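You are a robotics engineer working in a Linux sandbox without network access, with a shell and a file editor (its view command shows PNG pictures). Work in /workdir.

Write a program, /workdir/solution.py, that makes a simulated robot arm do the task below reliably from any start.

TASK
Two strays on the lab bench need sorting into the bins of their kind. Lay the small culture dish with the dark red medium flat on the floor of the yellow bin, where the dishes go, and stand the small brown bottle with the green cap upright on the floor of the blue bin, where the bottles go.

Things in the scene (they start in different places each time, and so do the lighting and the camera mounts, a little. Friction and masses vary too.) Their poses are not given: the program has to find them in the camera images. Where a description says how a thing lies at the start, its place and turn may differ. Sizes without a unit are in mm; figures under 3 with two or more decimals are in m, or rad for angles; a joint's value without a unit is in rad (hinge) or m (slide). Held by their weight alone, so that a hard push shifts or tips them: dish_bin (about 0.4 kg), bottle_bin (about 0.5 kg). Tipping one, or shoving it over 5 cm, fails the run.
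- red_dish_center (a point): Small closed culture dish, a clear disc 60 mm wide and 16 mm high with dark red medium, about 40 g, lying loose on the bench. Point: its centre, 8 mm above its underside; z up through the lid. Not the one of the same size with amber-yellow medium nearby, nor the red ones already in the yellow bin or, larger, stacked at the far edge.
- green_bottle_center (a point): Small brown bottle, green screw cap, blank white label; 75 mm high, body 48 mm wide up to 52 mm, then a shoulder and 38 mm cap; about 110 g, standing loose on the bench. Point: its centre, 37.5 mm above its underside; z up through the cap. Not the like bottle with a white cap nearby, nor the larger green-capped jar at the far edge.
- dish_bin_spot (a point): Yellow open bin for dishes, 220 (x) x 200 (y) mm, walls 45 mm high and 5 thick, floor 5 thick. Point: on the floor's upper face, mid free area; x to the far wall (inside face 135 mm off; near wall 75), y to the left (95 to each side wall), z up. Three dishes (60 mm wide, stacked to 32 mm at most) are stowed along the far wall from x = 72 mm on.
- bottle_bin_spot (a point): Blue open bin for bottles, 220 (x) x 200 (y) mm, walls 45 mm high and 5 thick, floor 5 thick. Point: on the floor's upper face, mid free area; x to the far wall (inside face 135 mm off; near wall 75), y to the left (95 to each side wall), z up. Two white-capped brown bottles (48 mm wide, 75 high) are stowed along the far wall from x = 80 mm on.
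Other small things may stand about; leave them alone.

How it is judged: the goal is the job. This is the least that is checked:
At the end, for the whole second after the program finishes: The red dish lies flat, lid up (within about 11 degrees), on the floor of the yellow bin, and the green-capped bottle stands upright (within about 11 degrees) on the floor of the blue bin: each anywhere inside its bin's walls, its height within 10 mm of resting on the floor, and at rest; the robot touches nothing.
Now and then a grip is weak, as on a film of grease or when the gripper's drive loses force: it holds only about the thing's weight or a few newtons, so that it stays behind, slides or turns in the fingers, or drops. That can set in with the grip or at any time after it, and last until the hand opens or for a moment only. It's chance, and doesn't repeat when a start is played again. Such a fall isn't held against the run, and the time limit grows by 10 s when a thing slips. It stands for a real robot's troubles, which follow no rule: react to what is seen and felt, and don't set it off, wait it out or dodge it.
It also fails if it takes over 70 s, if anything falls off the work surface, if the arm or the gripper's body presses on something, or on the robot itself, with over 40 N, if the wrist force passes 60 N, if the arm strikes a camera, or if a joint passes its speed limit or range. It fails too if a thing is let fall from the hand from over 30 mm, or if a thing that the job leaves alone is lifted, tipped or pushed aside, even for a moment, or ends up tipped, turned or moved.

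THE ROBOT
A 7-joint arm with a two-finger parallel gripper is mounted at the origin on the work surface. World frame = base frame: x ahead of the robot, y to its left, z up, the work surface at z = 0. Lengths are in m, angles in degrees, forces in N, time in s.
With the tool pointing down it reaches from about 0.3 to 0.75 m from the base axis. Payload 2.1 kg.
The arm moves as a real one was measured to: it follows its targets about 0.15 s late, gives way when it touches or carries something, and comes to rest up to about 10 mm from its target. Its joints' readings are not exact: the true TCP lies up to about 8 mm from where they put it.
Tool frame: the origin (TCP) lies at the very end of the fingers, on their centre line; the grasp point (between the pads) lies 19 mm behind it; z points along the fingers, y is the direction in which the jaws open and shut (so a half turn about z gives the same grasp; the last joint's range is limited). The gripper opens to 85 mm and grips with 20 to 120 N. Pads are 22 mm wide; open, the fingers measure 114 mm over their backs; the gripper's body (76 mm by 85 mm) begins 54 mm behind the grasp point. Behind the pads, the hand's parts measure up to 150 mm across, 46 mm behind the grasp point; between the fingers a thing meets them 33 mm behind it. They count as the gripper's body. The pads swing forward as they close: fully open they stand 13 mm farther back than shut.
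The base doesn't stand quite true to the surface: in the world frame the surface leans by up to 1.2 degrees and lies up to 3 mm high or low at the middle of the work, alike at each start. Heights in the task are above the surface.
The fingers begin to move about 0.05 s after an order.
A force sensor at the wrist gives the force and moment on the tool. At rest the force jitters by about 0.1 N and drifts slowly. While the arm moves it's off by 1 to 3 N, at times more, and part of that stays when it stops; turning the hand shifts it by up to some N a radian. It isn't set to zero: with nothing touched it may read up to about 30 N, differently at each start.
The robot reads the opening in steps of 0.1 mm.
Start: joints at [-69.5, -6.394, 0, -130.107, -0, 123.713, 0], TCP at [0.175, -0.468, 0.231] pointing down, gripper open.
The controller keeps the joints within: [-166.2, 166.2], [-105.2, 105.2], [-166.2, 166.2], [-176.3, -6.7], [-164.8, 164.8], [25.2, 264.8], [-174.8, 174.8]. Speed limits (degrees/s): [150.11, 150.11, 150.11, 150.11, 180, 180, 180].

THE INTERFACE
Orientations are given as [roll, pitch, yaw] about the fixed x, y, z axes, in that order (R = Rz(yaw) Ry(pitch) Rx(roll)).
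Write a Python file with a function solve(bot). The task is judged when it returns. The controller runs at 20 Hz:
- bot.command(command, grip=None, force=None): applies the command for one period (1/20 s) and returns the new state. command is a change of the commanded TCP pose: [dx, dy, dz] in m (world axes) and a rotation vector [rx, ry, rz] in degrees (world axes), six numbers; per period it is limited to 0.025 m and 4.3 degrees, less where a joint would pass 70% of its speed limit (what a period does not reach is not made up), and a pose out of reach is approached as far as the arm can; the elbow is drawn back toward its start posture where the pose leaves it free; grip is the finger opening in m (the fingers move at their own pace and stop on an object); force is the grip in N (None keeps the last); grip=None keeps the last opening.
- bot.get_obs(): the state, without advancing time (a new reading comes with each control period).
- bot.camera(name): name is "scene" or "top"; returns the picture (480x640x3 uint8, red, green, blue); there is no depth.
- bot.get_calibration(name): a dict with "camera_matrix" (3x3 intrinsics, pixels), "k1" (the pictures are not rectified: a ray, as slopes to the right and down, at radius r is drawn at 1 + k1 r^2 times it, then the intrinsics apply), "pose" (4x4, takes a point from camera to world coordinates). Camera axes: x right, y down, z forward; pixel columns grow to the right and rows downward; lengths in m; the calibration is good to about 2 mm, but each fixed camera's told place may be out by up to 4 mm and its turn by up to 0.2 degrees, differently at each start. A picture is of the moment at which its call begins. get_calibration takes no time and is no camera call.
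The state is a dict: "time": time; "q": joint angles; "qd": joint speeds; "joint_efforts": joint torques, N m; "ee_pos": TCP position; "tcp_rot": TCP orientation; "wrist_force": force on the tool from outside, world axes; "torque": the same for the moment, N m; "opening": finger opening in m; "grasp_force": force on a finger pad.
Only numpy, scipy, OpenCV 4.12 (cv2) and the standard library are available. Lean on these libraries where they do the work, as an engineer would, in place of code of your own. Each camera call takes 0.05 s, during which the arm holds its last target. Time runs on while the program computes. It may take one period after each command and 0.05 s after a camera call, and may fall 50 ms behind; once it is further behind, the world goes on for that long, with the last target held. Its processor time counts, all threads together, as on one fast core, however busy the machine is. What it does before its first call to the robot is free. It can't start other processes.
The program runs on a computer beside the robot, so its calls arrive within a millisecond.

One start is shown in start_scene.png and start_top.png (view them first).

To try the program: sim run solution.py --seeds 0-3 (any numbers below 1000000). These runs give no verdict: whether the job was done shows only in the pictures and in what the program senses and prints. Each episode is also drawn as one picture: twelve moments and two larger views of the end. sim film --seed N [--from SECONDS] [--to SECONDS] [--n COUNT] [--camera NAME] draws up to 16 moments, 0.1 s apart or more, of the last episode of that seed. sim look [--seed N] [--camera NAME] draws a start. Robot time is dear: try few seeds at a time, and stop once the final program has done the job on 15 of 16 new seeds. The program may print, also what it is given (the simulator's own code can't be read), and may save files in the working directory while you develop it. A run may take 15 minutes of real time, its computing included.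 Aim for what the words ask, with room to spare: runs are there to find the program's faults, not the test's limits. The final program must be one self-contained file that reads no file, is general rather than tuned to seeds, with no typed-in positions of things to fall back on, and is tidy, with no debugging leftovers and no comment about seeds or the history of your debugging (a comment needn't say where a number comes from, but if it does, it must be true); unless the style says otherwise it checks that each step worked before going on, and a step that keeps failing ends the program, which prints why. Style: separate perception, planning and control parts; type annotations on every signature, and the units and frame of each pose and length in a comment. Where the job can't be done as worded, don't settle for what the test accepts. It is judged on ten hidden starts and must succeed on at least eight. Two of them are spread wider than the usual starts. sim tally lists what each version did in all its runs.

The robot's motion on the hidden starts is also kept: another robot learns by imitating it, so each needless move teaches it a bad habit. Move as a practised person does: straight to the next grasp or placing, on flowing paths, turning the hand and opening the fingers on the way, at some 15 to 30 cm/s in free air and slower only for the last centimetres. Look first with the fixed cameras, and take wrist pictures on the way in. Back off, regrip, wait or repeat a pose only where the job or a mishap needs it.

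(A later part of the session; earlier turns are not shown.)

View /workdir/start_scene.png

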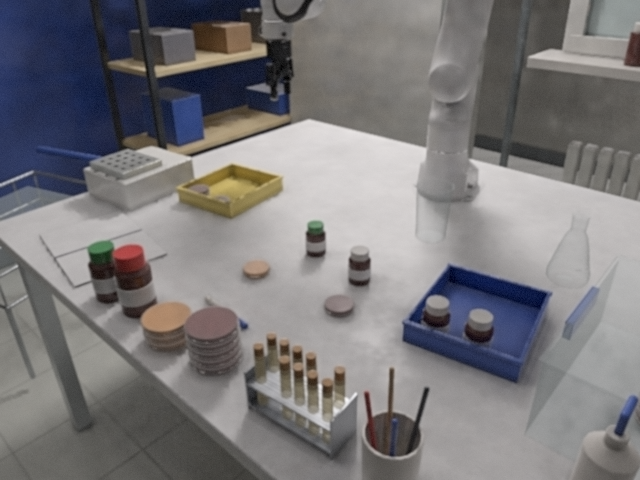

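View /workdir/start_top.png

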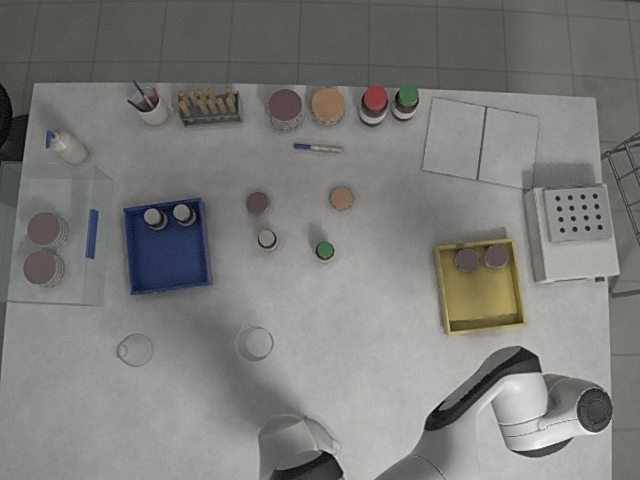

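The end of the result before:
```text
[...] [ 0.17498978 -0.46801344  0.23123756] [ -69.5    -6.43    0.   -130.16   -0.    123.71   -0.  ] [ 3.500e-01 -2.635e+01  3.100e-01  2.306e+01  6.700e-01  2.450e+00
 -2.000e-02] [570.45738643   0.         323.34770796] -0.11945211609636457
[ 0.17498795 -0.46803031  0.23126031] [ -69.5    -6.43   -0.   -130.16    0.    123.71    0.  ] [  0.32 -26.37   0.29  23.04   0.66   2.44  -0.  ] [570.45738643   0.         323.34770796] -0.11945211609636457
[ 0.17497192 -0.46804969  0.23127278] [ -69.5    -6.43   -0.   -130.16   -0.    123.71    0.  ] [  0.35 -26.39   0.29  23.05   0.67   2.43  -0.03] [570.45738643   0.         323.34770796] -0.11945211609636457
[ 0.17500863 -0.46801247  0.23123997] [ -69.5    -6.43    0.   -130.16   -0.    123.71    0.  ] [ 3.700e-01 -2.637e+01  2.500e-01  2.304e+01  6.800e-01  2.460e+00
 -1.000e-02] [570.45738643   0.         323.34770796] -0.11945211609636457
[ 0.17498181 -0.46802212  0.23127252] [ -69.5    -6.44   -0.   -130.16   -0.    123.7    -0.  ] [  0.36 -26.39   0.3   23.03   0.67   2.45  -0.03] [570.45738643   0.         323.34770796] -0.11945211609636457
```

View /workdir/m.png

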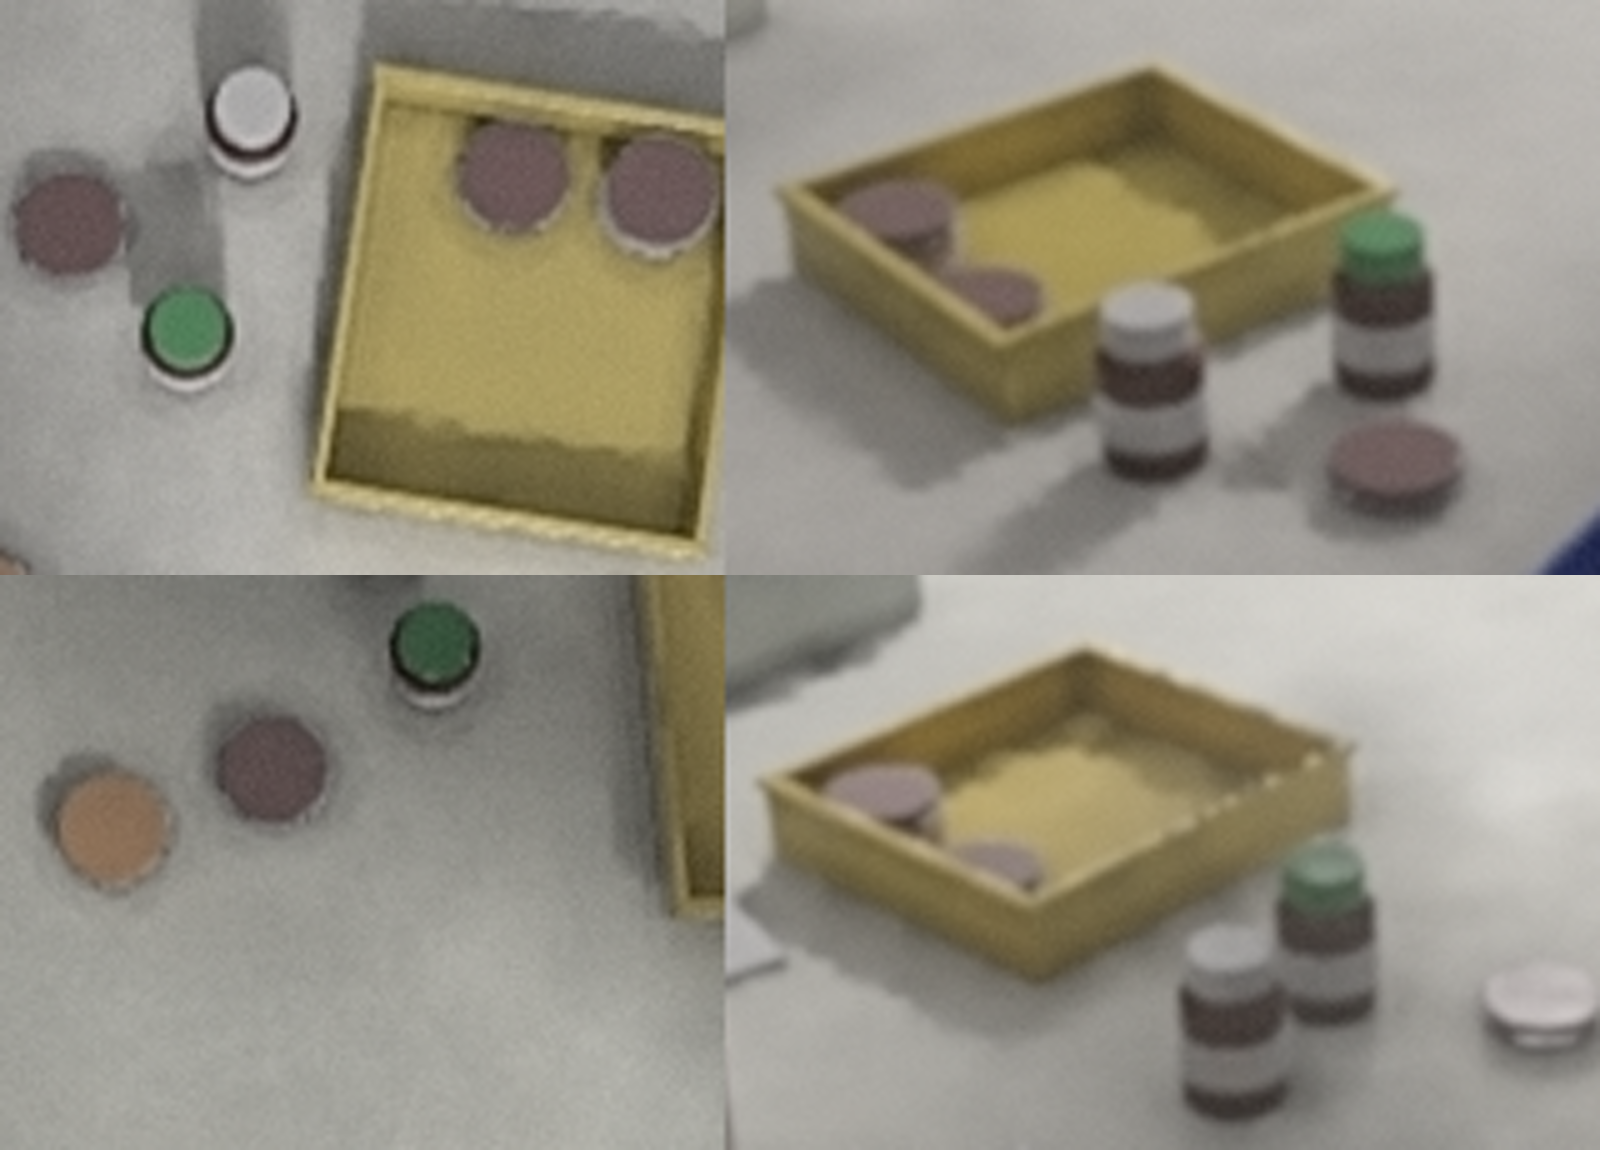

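```bash
cd /workdir; cat > chroma.py <<'E'
import pickle,cv2,numpy as np
rows=[]
for s in (0,6,9,19,21,22):
    d=pickle.load(open(f'data/s{s}.pkl','rb'))
    im=cv2.GaussianBlur(d['top'][0].astype(np.float32),(0,0),0.8)
    im/=np.median(im[140:380,120:520].reshape(-1,3),axis=0)
    L=np.log(im+.03)
    rg=L[...,0]-L[...,1]; gb=L[...,1]-L[...,2]
    f=lambda a:cv2.applyColorMap(np.clip(128+a*200,0,255).astype(np.uint8),cv2.COLORMAP_TURBO)
    rows.append(np.hstack([a[120:330,60:560] for a in(d['top'][0][...,::-1],f(rg),f(gb))]))
cv2.imwrite('m.png',np.vstack(rows))
for s in range(24):
    d=pickle.load(open(f'data/s{s}.pkl','rb'))
    im=cv2.GaussianBlur(d['top'][0].astype(np.float32),(0,0),0.8)
    im/=np.median(im[140:380,120:520].reshape(-1,3),axis=0)
    L=np.log(im+.03)
    rg=L[...,0]-L[...,1]; gb=L[...,1]-L[...,2]
    m=(np.hypot(rg,gb)>.13).astype(np.uint8);m[:140]=0;m[340:]=0;m[:,:110]=0;m[:,540:]=0
    m=cv2.morphologyEx(m,cv2.MORPH_OPEN,np.ones((5,5)))
    n,l,st,c=cv2.connectedComponentsWithStats(m)
    o=sorted((round(float(np.median(gb[l==i])),2),round(float(np.median(rg[l==i])),2),round(float(np.median(im[l==i].mean(1))),2),int(st[i,4])) for i in range(1,n) if st[i,4]>60)
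    print(s,o)
E
python3 chroma.py
```

View /workdir/m.png

```text
0 [(-0.48, -0.2, 0.62, 6598), (-0.26, -0.09, 0.6, 103), (-0.03, 0.14, 0.58, 190), (0.17, 0.19, 0.88, 346), (0.23, -0.29, 0.56, 239), (0.44, 0.05, 0.79, 6859)]
1 [(-0.46, -0.2, 0.56, 6726), (-0.29, -0.11, 0.56, 88), (-0.0, 0.19, 0.54, 285), (0.2, 0.2, 0.79, 384), (0.26, -0.29, 0.6, 244), (0.45, 0.04, 0.73, 7348)]
2 [(-0.47, -0.19, 0.53, 6561), (-0.27, -0.09, 0.52, 90), (0.18, 0.18, 0.74, 347), (0.24, -0.28, 0.46, 244), (0.45, 0.1, 0.77, 7138)]
3 [(-0.46, -0.2, 0.55, 6385), (-0.02, 0.13, 0.61, 74), (0.15, 0.17, 0.83, 344), (0.23, -0.3, 0.56, 243), (0.38, 0.12, 0.83, 7141)]
4 [(-0.4, -0.21, 0.6, 6557), (-0.25, -0.1, 0.49, 84), (0.18, 0.15, 0.79, 339), (0.23, -0.29, 0.53, 238), (0.45, 0.08, 0.78, 6872)]
5 [(-0.51, -0.22, 0.55, 6497), (-0.26, -0.08, 0.54, 96), (-0.01, 0.2, 0.54, 279), (0.19, 0.2, 0.81, 391), (0.24, -0.27, 0.59, 233), (0.39, 0.11, 0.65, 7137)]
6 [(-0.33, -0.1, 0.56, 6538), (-0.22, -0.06, 0.5, 75), (0.16, 0.17, 0.81, 344), (0.18, -0.24, 0.67, 226), (0.4, 0.08, 0.75, 7139)]
7 [(-0.52, -0.22, 0.44, 6464), (-0.26, -0.08, 0.57, 104), (-0.02, 0.17, 0.55, 259), (0.13, 0.16, 0.69, 315), (0.24, -0.31, 0.64, 249), (0.42, 0.07, 0.83, 7297)]
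8 [(-0.47, -0.17, 0.55, 6481), (-0.27, -0.08, 0.62, 100), (-0.04, 0.13, 0.54, 126), (0.16, 0.19, 0.84, 346), (0.21, -0.29, 0.63, 241), (0.43, 0.05, 0.77, 7134)]
9 [(-0.49, -0.2, 0.55, 6361), (-0.24, -0.07, 0.65, 92), (-0.03, 0.14, 0.56, 188), (-0.03, 0.2, 0.61, 291), (0.18, 0.2, 0.84, 366), (0.22, -0.3, 0.65, 247), (0.38, 0.13, 0.6, 6970)]
10 [(-0.43, -0.17, 0.64, 6769), (-0.26, -0.09, 0.55, 99), (-0.02, 0.14, 0.62, 176), (-0.0, 0.13, 0.61, 72), (0.13, 0.16, 0.77, 323), (0.18, -0.25, 0.64, 223), (0.42, 0.02, 0.8, 6546)]
11 [(-0.52, -0.22, 0.56, 6638), (-0.04, 0.17, 0.55, 247), (0.16, 0.2, 0.79, 365), (0.2, -0.28, 0.48, 237), (0.45, 0.03, 0.85, 7132)]
12 [(-0.51, -0.21, 0.58, 6769), (-0.3, -0.1, 0.57, 97), (-0.03, 0.2, 0.6, 306), (0.19, 0.21, 0.84, 392), (0.24, -0.28, 0.63, 257), (0.42, 0.07, 0.76, 7482)]
13 [(-0.42, -0.18, 0.58, 6260), (-0.21, -0.07, 0.66, 77), (-0.0, 0.16, 0.62, 237), (0.18, 0.18, 0.81, 360), (0.2, -0.24, 0.63, 225), (0.39, 0.09, 0.64, 6466)]
14 [(-0.49, -0.26, 0.55, 6487), (-0.25, -0.09, 0.62, 99), (-0.0, 0.19, 0.59, 301), (0.21, 0.2, 0.77, 387), (0.25, -0.28, 0.6, 255), (0.42, 0.11, 0.61, 7328)]
15 [(-0.43, -0.16, 0.56, 6528), (-0.25, -0.07, 0.65, 83), (-0.01, 0.13, 0.61, 90), (0.17, 0.18, 0.81, 351), (0.19, -0.22, 0.6, 211), (0.41, 0.04, 0.83, 6907)]
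16 [(-0.54, -0.24, 0.6, 6766), (-0.3, -0.1, 0.57, 101), (-0.02, 0.19, 0.58, 272), (0.19, 0.2, 0.83, 410), (0.22, -0.29, 0.57, 232), (0.44, 0.05, 0.79, 7758)]
17 [(-0.35, -0.13, 0.55, 6043), (-0.0, 0.16, 0.67, 240), (0.17, 0.18, 0.89, 360), (0.2, -0.24, 0.69, 218), (0.38, 0.09, 0.68, 6751)]
18 [(-0.56, -0.33, 0.55, 6731), (-0.32, -0.13, 0.58, 112), (-0.03, 0.17, 0.6, 257), (0.18, 0.18, 0.83, 367), (0.23, -0.31, 0.64, 249), (0.4, 0.04, 0.67, 6989)]
19 [(-0.42, -0.17, 0.61, 6322), (-0.24, -0.07, 0.57, 93), (0.14, 0.14, 0.81, 293), (0.21, -0.29, 0.6, 230), (0.4, 0.11, 0.89, 7071)]
20 [(-0.5, -0.22, 0.54, 6364), (-0.27, -0.1, 0.45, 93), (-0.03, 0.17, 0.61, 255), (-0.0, 0.14, 0.65, 145), (0.15, 0.18, 0.73, 324), (0.21, -0.28, 0.46, 239), (0.31, 0.08, 0.86, 6299)]
21 [(-0.41, -0.17, 0.63, 6651), (-0.22, -0.07, 0.52, 75), (0.1, 0.14, 0.74, 240), (0.16, -0.22, 0.54, 195), (0.33, 0.1, 0.86, 6720)]
22 [(-0.53, -0.26, 0.52, 6674), (-0.28, -0.11, 0.47, 94), (-0.03, 0.15, 0.58, 201), (0.17, 0.19, 0.82, 360), (0.2, -0.28, 0.47, 239), (0.4, 0.09, 0.72, 7024)]
23 [(-0.49, -0.22, 0.71, 7032), (-0.27, -0.1, 0.53, 94), (0.15, 0.17, 0.86, 362), (0.23, -0.29, 0.52, 236), (0.4, 0.08, 0.88, 7318)]
```

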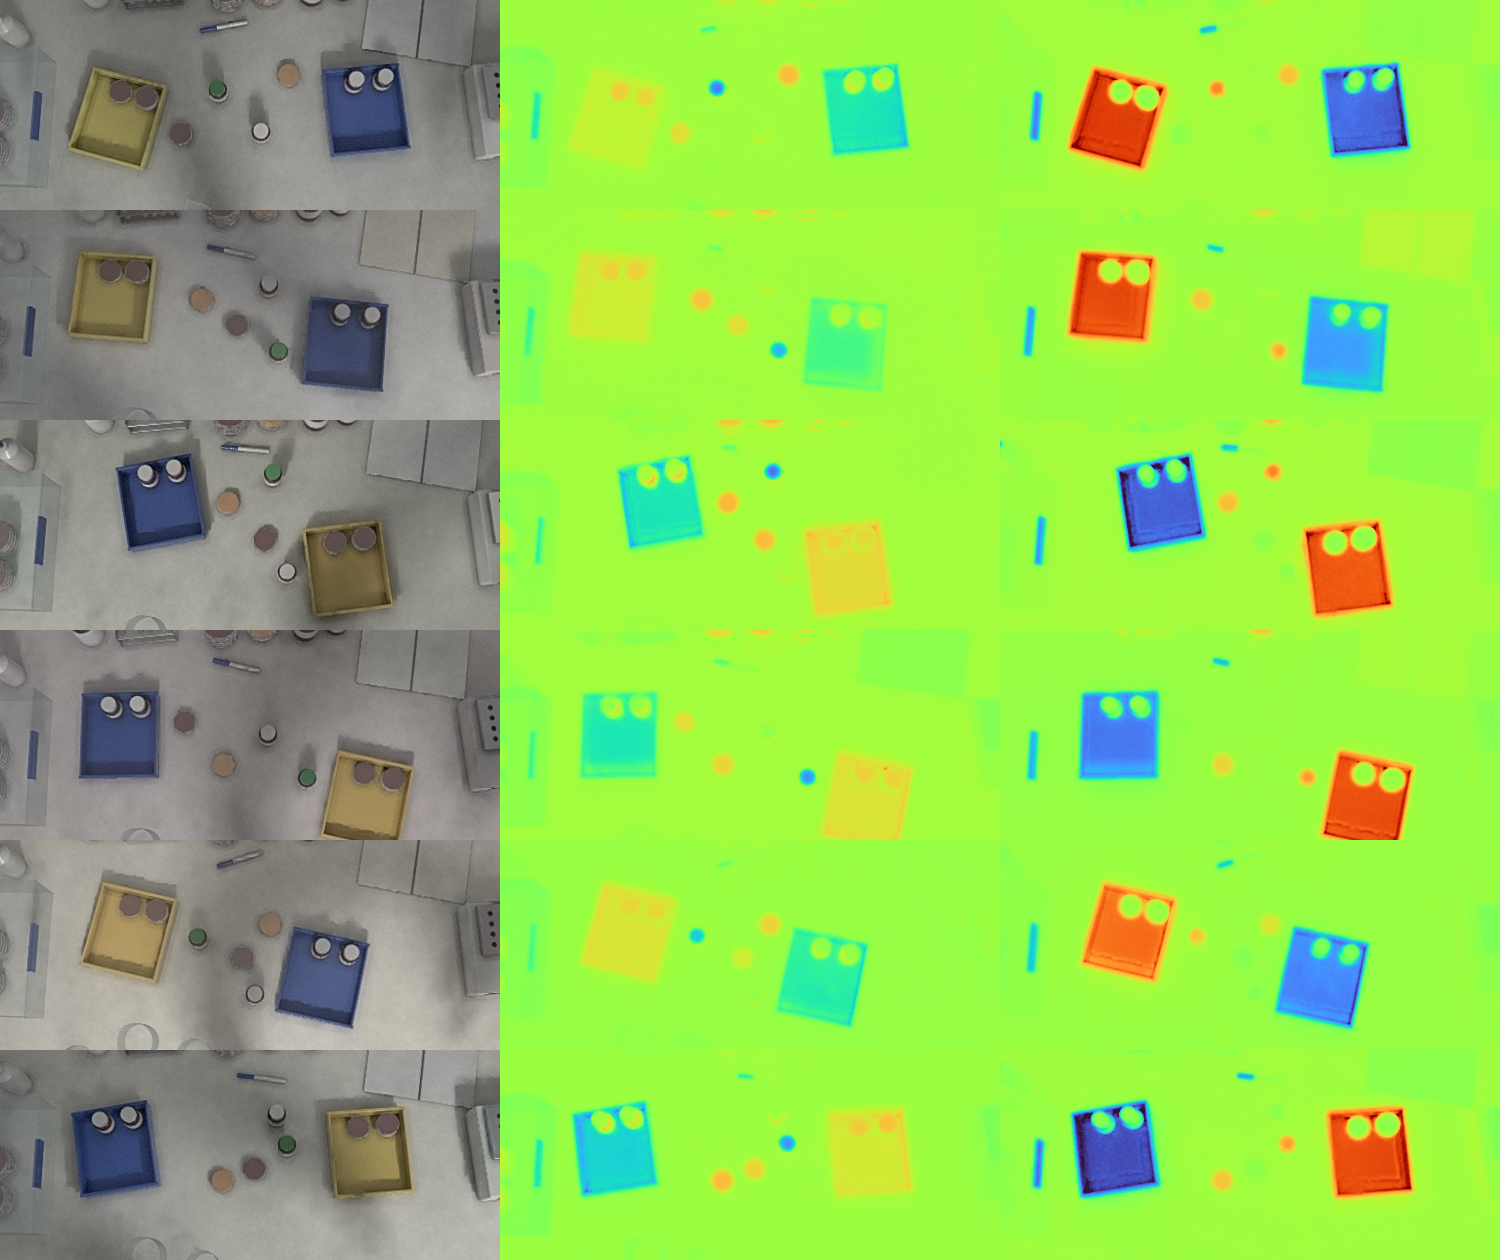

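```bash
cd /workdir; mkdir -p parts; cat > parts/0_head.py <<'E'
"""Sort two strays: the red culture dish into the yellow bin, the green-capped bottle into the blue.

Unless a comment says otherwise, lengths are in m, angles in rad, forces in N and times in s, and
points are in the world frame (x ahead of the robot, y to its left, z up from the bench).
"""
from __future__ import annotations

from dataclasses import dataclass
from typing import Any, Callable, Iterator, Sequence

import cv2
import numpy as np
from scipy import ndimage
from scipy.optimize import least_squares
from scipy.spatial.transform import Rotation, Slerp

Array = np.ndarray
UP = np.array([0.0, 0.0, 1.0])  # world frame, unit vector

# The things' sizes, m.
DISH_RADIUS, DISH_HEIGHT = 0.030, 0.016
BOTTLE_RADIUS, BOTTLE_HEIGHT, SHOULDER_HEIGHT = 0.024, 0.075, 0.052
CAP_RADIUS, CAP_MIDDLE = 0.019, 0.068  # the cap's middle is measured from the bottle's underside
BIN_HALF = np.array([0.110, 0.100])  # half the outside length and width, bin frame
BIN_HEIGHT, BIN_FLOOR = 0.045, 0.005
BIN_SPOT = np.array([-0.030, 0.0])  # middle of the free floor, from the bin's centre, bin frame
BIN_STOWED_FROM = 0.042  # where the stowed things begin, along x from the bin's centre


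class StepFailed(Exception):
    """A step of the job can't be done; the message says why."""


def unit(angle: float | Array) -> Array:
    """Unit vector(s) in the xy plane at `angle` (rad) from the x axis."""
    return np.stack([np.cos(angle), np.sin(angle)], axis=-1)


def at_height(xy: Array, z: float) -> Array:
    """World points (m) with the x and y of `xy` and the height `z`."""
    xy = np.asarray(xy, float)[..., :2]
    return np.concatenate([xy, np.full(xy.shape[:-1] + (1,), z)], axis=-1)


E
cat > parts/1_perc.py <<'E'
# ---------------------------------------------------------------------------------------------
# Perception
# ---------------------------------------------------------------------------------------------

SEARCH_LOW, SEARCH_HIGH = np.array([0.20, -0.62]), np.array([0.90, 0.62])  # world xy, m
MAP_CELL = 0.002  # m per cell of a plan view
CIRCLE = unit(np.linspace(0.0, 2.0 * np.pi, 24, endpoint=False))


class Camera:
    """A fixed camera's geometry: world points (m) to pixels and back."""

    def __init__(self, calibration: dict[str, Any]) -> None:
        self.matrix = np.asarray(calibration["camera_matrix"], float)
        self.k1 = float(calibration["k1"])
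        pose = np.asarray(calibration["pose"], float)  # camera to world, m
        self.rotation, self.origin = pose[:3, :3], pose[:3, 3]

    def project(self, points: Array) -> Array:
        """Pixels (column, row) of world points (m)."""
        local = (points - self.origin) @ self.rotation
        slopes = local[..., :2] / local[..., 2:]
        slopes = slopes * (1.0 + self.k1 * np.sum(slopes**2, axis=-1, keepdims=True))
        return slopes * np.diag(self.matrix)[:2] + self.matrix[:2, 2]

    def to_plane(self, pixels: Array, z: float) -> Array:
        """World xy (m) where the rays through `pixels` meet the level plane at height `z` (m)."""
        slopes = cv2.undistortPoints(np.asarray(pixels, float).reshape(-1, 1, 2), self.matrix,
                                     np.array([self.k1, 0.0, 0.0, 0.0]))[:, 0]
        rays = at_height(slopes, 1.0) @ self.rotation.T
        return self.origin[:2] + rays[:, :2] * (z - self.origin[2]) / rays[:, 2:]


class View:
    """A picture as log colour ratios, balanced so that the bench is neutral under any light."""

    def __init__(self, camera: Camera, picture: Array) -> None:
        self.camera = camera
        rgb = cv2.GaussianBlur(picture.astype(np.float32), (0, 0), 0.7)
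        bench = np.mgrid[0.25:0.70:0.02, -0.35:0.35:0.02].reshape(2, -1).T  # world xy, m
        pixels = camera.project(at_height(bench, 0.0)).astype(np.float32)[None]
        white = np.median(cv2.remap(rgb, pixels, None, cv2.INTER_NEAREST)[0], axis=0)
        red, green, blue = cv2.split(cv2.log(rgb / white + np.float32(0.03)))
        self.brightness = (red + green + blue) / 3.0
        warm, yellow = red - green, green - blue
        self.colour = {
            "red": warm - np.maximum(yellow, 0.0),
            "amber": np.minimum(warm, yellow) - np.maximum(yellow - 1.5 * warm, 0.0),
            "green": np.minimum(-warm, yellow),
            "yellow": yellow - np.abs(warm - 0.2 * yellow),
            "blue": -yellow,
        }

    def patches(self, colour: str, least: float) -> Iterator[Array]:
        """Pixels (column, row) of each patch of `colour`, cut at half its own strength."""
        strength = self.colour[colour]
        mask = cv2.morphologyEx((strength > least).astype(np.uint8), cv2.MORPH_OPEN, np.ones((3, 3)))
        count, labels, stats, _ = cv2.connectedComponentsWithStats(mask)
        for label in range(1, count):
            left, top, width, height, area = stats[label]
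            if area < 30:
                continue
            left, top = max(left - 2, 0), max(top - 2, 0)
            box = np.s_[top:top + height + 4, left:left + width + 4]
            own = labels[box] == label
            half = 0.5 * np.percentile(strength[box][own], 75)
            rows, columns = np.nonzero(ndimage.binary_dilation(own, iterations=2) & (strength[box] > half))
            yield np.column_stack([columns + left, rows + top])

    def plan_view(self, z: float) -> tuple[Array, Array]:
        """Brightness drawn onto the level plane at height `z` (m), and each cell's world xy (m)."""
        cells = np.dstack(np.meshgrid(*map(np.arange, SEARCH_LOW, SEARCH_HIGH, [MAP_CELL] * 2),
                                      indexing="ij"))
        pixels = self.camera.project(at_height(cells, z)).astype(np.float32)
        return cv2.remap(self.brightness, pixels, None, cv2.INTER_LINEAR), cells


@dataclass
class Bin:
    """An open bin. Its frame: origin mid bin, x to the far wall, y to the left."""

    centre: Array  # world xy, m
    yaw: float  # of its x axis in the world, rad

    def axes(self) -> Array:
        """Rows: the bin's x and y axes as world xy unit vectors."""
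        return unit(np.array([self.yaw, self.yaw + np.pi / 2]))

    def to_world(self, local: Array) -> Array:
        """World xy (m) of points given in the bin frame (m)."""
        return self.centre + local @ self.axes()

    def to_local(self, xy: Array) -> Array:
        """Bin frame xy (m) of world points (m)."""
        return (xy[..., :2] - self.centre) @ self.axes().T

    def covers(self, xy: Array, margin: float = 0.0) -> Array:
        """Whether world points (m) lie over the bin's outline grown by `margin` (m)."""
        return np.all(np.abs(self.to_local(xy)) < BIN_HALF + margin, axis=-1)

    def corners(self) -> Array:
        """World xy (m) of the outside corners, in order around the bin."""
        return self.to_world(BIN_HALF * np.array([[1, 1], [-1, 1], [-1, -1], [1, -1]]))


def find_bin(view: View, colour: str) -> Bin | None:
    """Fit the outline of a box of the bins' size to the largest patch of `colour` that takes it."""
    camera = view.camera
    for patch in sorted(view.patches(colour, 0.12), key=len, reverse=True):
        hull = cv2.convexHull(patch.astype(np.float32))[:, 0]
        centre, sides, degrees = cv2.minAreaRect(camera.to_plane(hull, BIN_HEIGHT).astype(np.float32))
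        if not (0.17 < min(sides) and max(sides) < 0.28 and np.hypot(*centre) < 0.95):
            continue
        guess = Bin(np.array(centre), np.radians((degrees + 45.0) % 90.0 - 45.0))
        rim = camera.project(at_height(guess.corners(), BIN_HEIGHT))
        edges = np.roll(rim, -1, axis=0) - rim
        normals = unit(np.arctan2(edges[:, 1], edges[:, 0]) + np.pi / 2)

        def misfit(xy: Array) -> Array:
            """Pixels by which each side of a bin centred on world `xy` (m) misses the patch's."""
            corners = Bin(xy, guess.yaw).corners()
            box = camera.project(np.vstack([at_height(corners, 0.0), at_height(corners, BIN_HEIGHT)]))
            return (box @ normals.T).max(axis=0) - (hull @ normals.T).max(axis=0)

        return Bin(least_squares(misfit, guess.centre).x, guess.yaw)
    return None


def find_discs(view: View, colour: str, least: float, z: float) -> Iterator[tuple[Array, Array]]:
    """World xy centre and the two half axes (m) of each patch of `colour`, taken at height `z` (m)."""
    for patch in view.patches(colour, least):
        xy = view.camera.to_plane(patch, z)
        centre = xy.mean(axis=0)
        if np.all(centre > SEARCH_LOW) and np.all(centre < SEARCH_HIGH):
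            yield centre, 2.0 * np.sqrt(np.linalg.eigvalsh(np.cov(xy.T)))


def find_white_caps(plan: Array, cells: Array) -> Array:
    """World xy (m) of white caps in a plan view: bright discs ringed by a dark shoulder."""
    offsets = np.dstack(np.mgrid[-14:15, -14:15]) * MAP_CELL
    radius = np.linalg.norm(offsets, axis=-1)

    def mean_over(region: Array) -> Array:
        return cv2.filter2D(plan, -1, (region / region.sum()).astype(np.float32))

    ring = (radius > CAP_RADIUS) & (radius < BOTTLE_RADIUS + MAP_CELL)
    arcs = [mean_over(ring & (offsets @ side > 0.7 * radius)) for side in CIRCLE[::6]]
    score = mean_over(radius < CAP_RADIUS - MAP_CELL) - np.sort(arcs, axis=0)[2]
    return cells[(score > 0.3) & (score == cv2.dilate(score, np.ones((21, 21))))], score


E
cat > tperc.py <<'E'
import pickle,time
exec(open('parts/0_head.py').read()+open('parts/1_perc.py').read())
np.set_printoptions(precision=1,suppress=True,linewidth=200)
out=[]
for s in range(24):
    d=pickle.load(open(f'data/s{s}.pkl','rb'))
    t=time.process_time()
    v=View(Camera(d['cal']['top']),d['top'][0]);w=View(Camera(d['cal']['scene']),d['scene'][0])
    bins=[find_bin(v,c) for c in('yellow','blue')]
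    print(s,[(b.centre*1e3,round(np.degrees(b.yaw))) for b in bins])
    for c,l,z in(('red',.055,.012),('amber',.055,.012),('green',.08,CAP_MIDDLE)):
        W=list(find_discs(w,c,l,z))
        o=[]
        for p,a in find_discs(v,c,l,z):
            if any(b.covers(p) for b in bins):continue
            q=min(W,key=lambda e:np.linalg.norm(e[0]-p))[0]-p
            if p[0]<.78 and abs(p[1])<.5:o.append(f"{p*1e3}{a*1e3} d{q*1e3}")
            elif s<3:o.append(f"far{p*1e3}{a*1e3}")
        print('   ',c,*o)
    plan,cells=v.plan_view(.07);c,sc=find_white_caps(plan,cells)
    print('    white',[(list((p*1e3).astype(int).tolist()),round(float(sc[tuple(((p-SEARCH_LOW)/MAP_CELL).round().astype(int))]),2)) for p in c if p[0]<.78],round(time.process_time()-t,3))
    if s in(2,6,9,16,21,22):
        plan,cells=v.plan_view(0.02)
        g=np.hypot(cv2.Sobel(plan,-1,1,0),cv2.Sobel(plan,-1,0,1))/8
        out.append(np.hstack([np.clip(np.exp(plan)*150,0,255)[::-1,::-1],np.clip(g*4000,0,255)[::-1,::-1]]).astype(np.uint8))
cv2.imwrite('m.png',np.vstack(out[:5]))
E
python3 tperc.py
```

View /workdir/m.png

```text
0 [(array([515.9, 345.9]), -15), (array([ 545.5, -299.6]), 7)]
    red far[885.2  72.7][43.5 44. ] far[ 882.5 -247.8][11.3 32.1] [480.  182.1][25.7 27.1] d[ 6.3 -2.9]
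    amber far[890.5 -41.6][42.5 44.6] far[894.5 224.7][ 7.8 11.1] far[888.2 288.9][12.4 26.7] far[891.7 252.8][ 8.6 12.5] far[884.1 353.7][ 9.  16.1] [638.7 -99.7][26.9 27.5] d[4.8 3.4]
    green far[ 897.3 -250.7][26.  29.4] [588.3  83.3][19.4 20.1] d[-1.1 -3.9]
    white [([200, -495], 0.36), ([482, -27], 0.56), ([618, -271], 0.76), ([628, -345], 0.92)] 0.211
1 [(array([ 496.1, -378.1]), 13), (array([478.1, 399.3]), -3)]
    red far[882.8  78.2][43.5 44.4] far[ 879.5 -239.2][ 9.6 29.1] [ 465.5 -183.1][26.  26.6] d[11.1  2.9]
    amber far[897.1 295.6][29.2 89. ] far[886.6 -36.2][42.5 46. ] [604.1  84.9][28.1 28.8] d[12.   2.1]
    green far[ 895.7 -243.6][27.2 30.7] [480.  140.7][18.7 21.3] d[ 8.9 -0.2]
    white [([552, 342], 0.94), ([554, 418], 0.92), ([600, -101], 0.39)] 0.151
2 [(array([600.4, 345.4]), -12), (array([ 536.4, -383.2]), -13)]
    red far[887.8  75. ][43.5 44.3] far[ 884.1 -246.6][10.1 28.3] [497.   10.1][26.1 26.5] d[-3.6  1.5]
    amber far[893.  -39.3][43.  44.5] far[897.6 357.2][ 9.9 31.2] far[889.8 447.1][10.6 23. ] [661.5  97.8][27.7 28. ] d[-2.4  4.2]
    green [622.  -13.8][18.9 20. ] d[0.  5.9]
    white [([450, 86], 0.41), ([602, -453], 0.81), ([614, -379], 0.83)] 0.14
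3 [(array([ 463.9, -339.5]), 3), (array([565.6, 294.1]), -10)]
    red [507.8 120.7][26.2 27.6] d[0.1 2.3]
    amber [450.5 -64.5][26.3 26.7] d[5.  6.4]
    green [704.3 115.9][20.1 21.1] d[6.4 8.4]
    white [([630, 226], 0.75), ([640, 294], 0.71), ([646, -109], 0.43)] 0.14
4 [(array([546.5, 295.6]), -12), (array([ 460.8, -218.9]), -10)]
    red [677.  -73.3][26.2 26.8] d[ 0.9 -0.1]
    amber [502.  124.8][28.  28.3] d[-5.1 -3.4]
    green [607.2 118.7][18.7 20.9] d[-4.1 -2.5]
    white [([512, -59], 0.53), ([528, -287], 0.77), ([540, -213], 0.83)] 0.135
5 [(array([ 475. , -399.3]), -7), (array([549.5, 276.6]), -13)]
    red [ 566.6 -144.5][26.8 27. ] d[ 3.7 -2.3]
    amber [457.4 -43.9][27.4 27.9] d[-0.1 -3. ]
    green [671.2 106.4][19.3 21.1] d[3.9 1.7]
    white [([612, 208], 0.86), ([630, 282], 0.73)] 0.132
6 [(array([613.7, 350.8]), -3), (array([ 498.8, -253.2]), -5)]
    red [545.7  22.9][26.5 27.4] d[119.1 -58.6]
    amber [611.4 118.7][27.4 28.1] d[ 4.8 -0.1]
    green [474.3 -82.6][19.  21.1] d[6.5 1. ]
    white [([564, -315], 0.73), ([576, -241], 0.68), ([642, -55], 0.32)] 0.142
7 [(array([ 510.2, -217. ]), -8), (array([589.3, 246.7]), 9)]
    red [548.4  22.5][26.6 26.9] d[-0.7  2.6] [348.6  64.1][31.1 32.2] d[ 103.6 -129.8]
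    amber [349.9  62.9][23.3 24.4] d[ 1.5 -5. ]
    green [488.1 -40.6][18.5 21.9] d[-1.7  1.3]
    white [([200, -489], 0.33), ([598, -69], 0.44), ([660, 278], 0.77), ([674, 204], 0.81)] 0.138
8 [(array([416.2, 321.6]), 8), (array([ 495.9, -347. ]), -4)]
    red [516.1 149.4][25.9 26.4] d[6.1 1.9]
    amber [ 601.5 -111.9][26.5 28. ] d[8.6 4.8]
    green [561.5 -12.8][19.5 21.7] d[7.6 2.7]
    white [([200, -507], 0.38), ([572, -407], 0.85), ([574, -333], 0.76), ([626, 90], 0.42)] 0.142
9 [(array([ 461.9, -237.6]), 10), (array([628.7, 250.1]), 12)]
    red [533.7 -24.2][26.7 26.9] d[-2.8  1.6]
    amber [633.1  73.1][27.2 27.6] d[-2.2  3. ]
    green [701.9 -44.3][19.9 21.4] d[0.2 4.9]
    white [([446, -83], 0.48), ([642, -620], 0.34), ([696, 286], 0.75), ([712, 212], 0.81)] 0.136
10 [(array([517.1, 231.5]), -10), (array([ 463.8, -254.3]), 10)]
    red [539.1   3.1][26.5 27.1] d[6.5 2.7]
    amber [479.3  74.5][27.5 28.9] d[ 3.8 -5. ]
    green [458.2 -42.1][19.3 21.4] d[4.5 2.5]
    white [([532, -219], 0.71), ([548, -295], 0.86), ([652, -49], 0.41)] 0.128
11 [(array([450.2, 211.4]), -13), (array([ 509. , -350.1]), -11)]
    red [444.1   9.3][26.1 26.8] d[ 5.5 -4.8] [354.7  14.8][32.2 32.9] d[ -5.3 -19.6]
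    amber [354.   15.8][24.5 25.2] d[ 5.7 -6.3]
    green [ 496.3 -182.5][18.8 21. ] d[14.6  2. ]
    white [([576, -417], 0.75), ([580, 60], 0.42), ([588, -343], 0.78)] 0.139
12 [(array([ 497.5, -289.8]), -9), (array([553.8, 361.4]), -11)]
    red [593.5  41.6][ 7.2 21.9] d[-14.9 -23.7] [437.6 -20.3][26.6 27.2] d[4.6 0.1]
    amber [632.5 -71.6][26.8 27.8] d[8.  3.9]
    green [ 552.6 -127.3][19.8 20.8] d[6.5 3.4]
    white [([602, 46], 0.35), ([618, 294], 0.87), ([632, 368], 0.75)] 0.126
13 [(array([ 485.5, -391.4]), -7), (array([595.9, 339.4]), -15)]
    red [446.9 -32.5][26.6 27.4] d[5.9 1.1]
    amber [625.6 -71.2][27.7 28. ] d[-5.9  0.4]
    green [527.9  -1. ][18.9 21. ] d[-9.5 -3.3]
    white [([654, 266], 0.63), ([674, 340], 0.66)] 0.133
14 [(array([ 459.8, -397.5]), 10), (array([587. , 368.7]), 6)]
    red [388.2 165.9][26.6 27.5] d[-2.7 -1.1]
    amber [659.1 -45.8][27.8 28.6] d[4.9 6.5]
    green [703.5 136. ][19.5 20.4] d[2.9 3.3]
    white [([510, -89], 0.53), ([660, 398], 0.73), ([666, 322], 0.85)] 0.132
15 [(array([658.2, 331. ]), -13), (array([ 542.8, -383.9]), -5)]
    red [ 411.2 -205.6][26.7 27.1] d[ 5.7 12.5]
    amber [590.2  60.8][27.5 28.5] d[2.9 7.5]
    green [ 578.6 -105.2][18.8 20.4] d[ 6.5 13.1]
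    white [([612, -443], 0.66), ([618, -365], 0.65)] 0.144
16 [(array([ 408.7, -249.1]), -5), (array([565.2, 283.2]), 10)]
    red [695.8  20.1][26.6 27. ] d[14.8 16. ]
    amber [483.2 -90.6][27.4 27.8] d[14.  15.4]
    green [650.   97.2][19.7 20.5] d[15.1 15.2]
    white [([440, 30], 0.38), ([638, 318], 0.84), ([650, 242], 0.98)] 0.145
17 [(array([464.6, 277.1]), -4), (array([ 493.4, -444.8]), 3)]
    red [477.7  78.3][26.6 27.3] d[10.1 -1. ]
    amber [579.2 -89.3][27.8 28.2] d[13.9  3.4]
    green [ 577.7 -174.7][18.9 20.5] d[14.7  4.4]
    white [([568, -419], 0.58), ([572, -493], 0.68), ([602, 48], 0.33)] 0.128
18 [(array([ 536.2, -275. ]), -12), (array([576. , 392.3]), 2)]
    red [530.1  -8.1][26.3 27.1] d[7.7 6.5]
    amber [626.6  97.7][27.3 28.2] d[7.3 7.5]
    green [557.4 172.6][18.9 20.9] d[5.1 4.9]
    white [([638, -91], 0.46), ([650, 418], 0.73), ([652, 342], 0.79)] 0.128
19 [(array([ 399.4, -307.3]), -12), (array([570.7, 339.2]), 1)]
    red [608.9 169.1][26.2 26.8] d[-2.3 -2.1]
    amber [495.4  65.1][26.4 26.9] d[-2.3 -2.7]
    green [ 456.8 -151.2][19.  20.9] d[-2.7 -1.6]
    white [([200, -495], 0.36), ([568, -51], 0.42), ([646, 284], 0.75), ([648, 360], 0.64)] 0.122
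20 [(array([ 454.9, -343.1]), 1), (array([580.3, 228.1]), 14)]
    red [ 515.  -173.3][26.3 26.6] d[1.9 7.8]
    amber [611.6 -42. ][25.7 26.6] d[2.8 8.9]
    green [716.1  15.8][20.1 21.3] d[5.1 8.8]
    white [([438, 114], 0.54), ([648, 266], 0.73), ([668, 194], 0.76)] 0.123
21 [(array([572.9, 316.3]), -12), (array([ 465.2, -195.1]), -11)]
    red [512.8  13.6][26.5 27.3] d[-1.3 -0.9]
    amber [603.8 -56.5][26.3 27.5] d[0.6 2.3]
    green [558.7 129.6][18.5 20.4] d[-3.8 -3.2]
    white [([200, -509], 0.42), ([416, -21], 0.31), ([528, -265], 0.71), ([540, -189], 0.64)] 0.124
22 [(array([ 544.9, -302.8]), 4), (array([554. , 361.1]), 10)]
    red [502.8  -5.5][26.3 26.8] d[111.8 -81.6]
    amber [472.6  78.2][27.  27.5] d[-10.6  15.1]
    green [558.7 -89.3][19.8 20.8] d[12.  10.7]
    white [([200, -503], 0.49), ([624, 392], 0.73), ([636, -61], 0.43), ([636, 314], 0.68)] 0.116
23 [(array([460.7, 357.1]), -12), (array([ 473.1, -335. ]), -9)]
    red [629.4 137.4][25.1 25.3] d[1.1 5.5]
    amber [429.3  88.4][27.5 29.4] d[1.7 3.9]
    green [646.4 -70.5][19.3 20.3] d[4.6 9.8]
    white [([200, -497], 0.44), ([466, -113], 0.54), ([538, -399], 0.85), ([554, -327], 0.77)] 0.13
```

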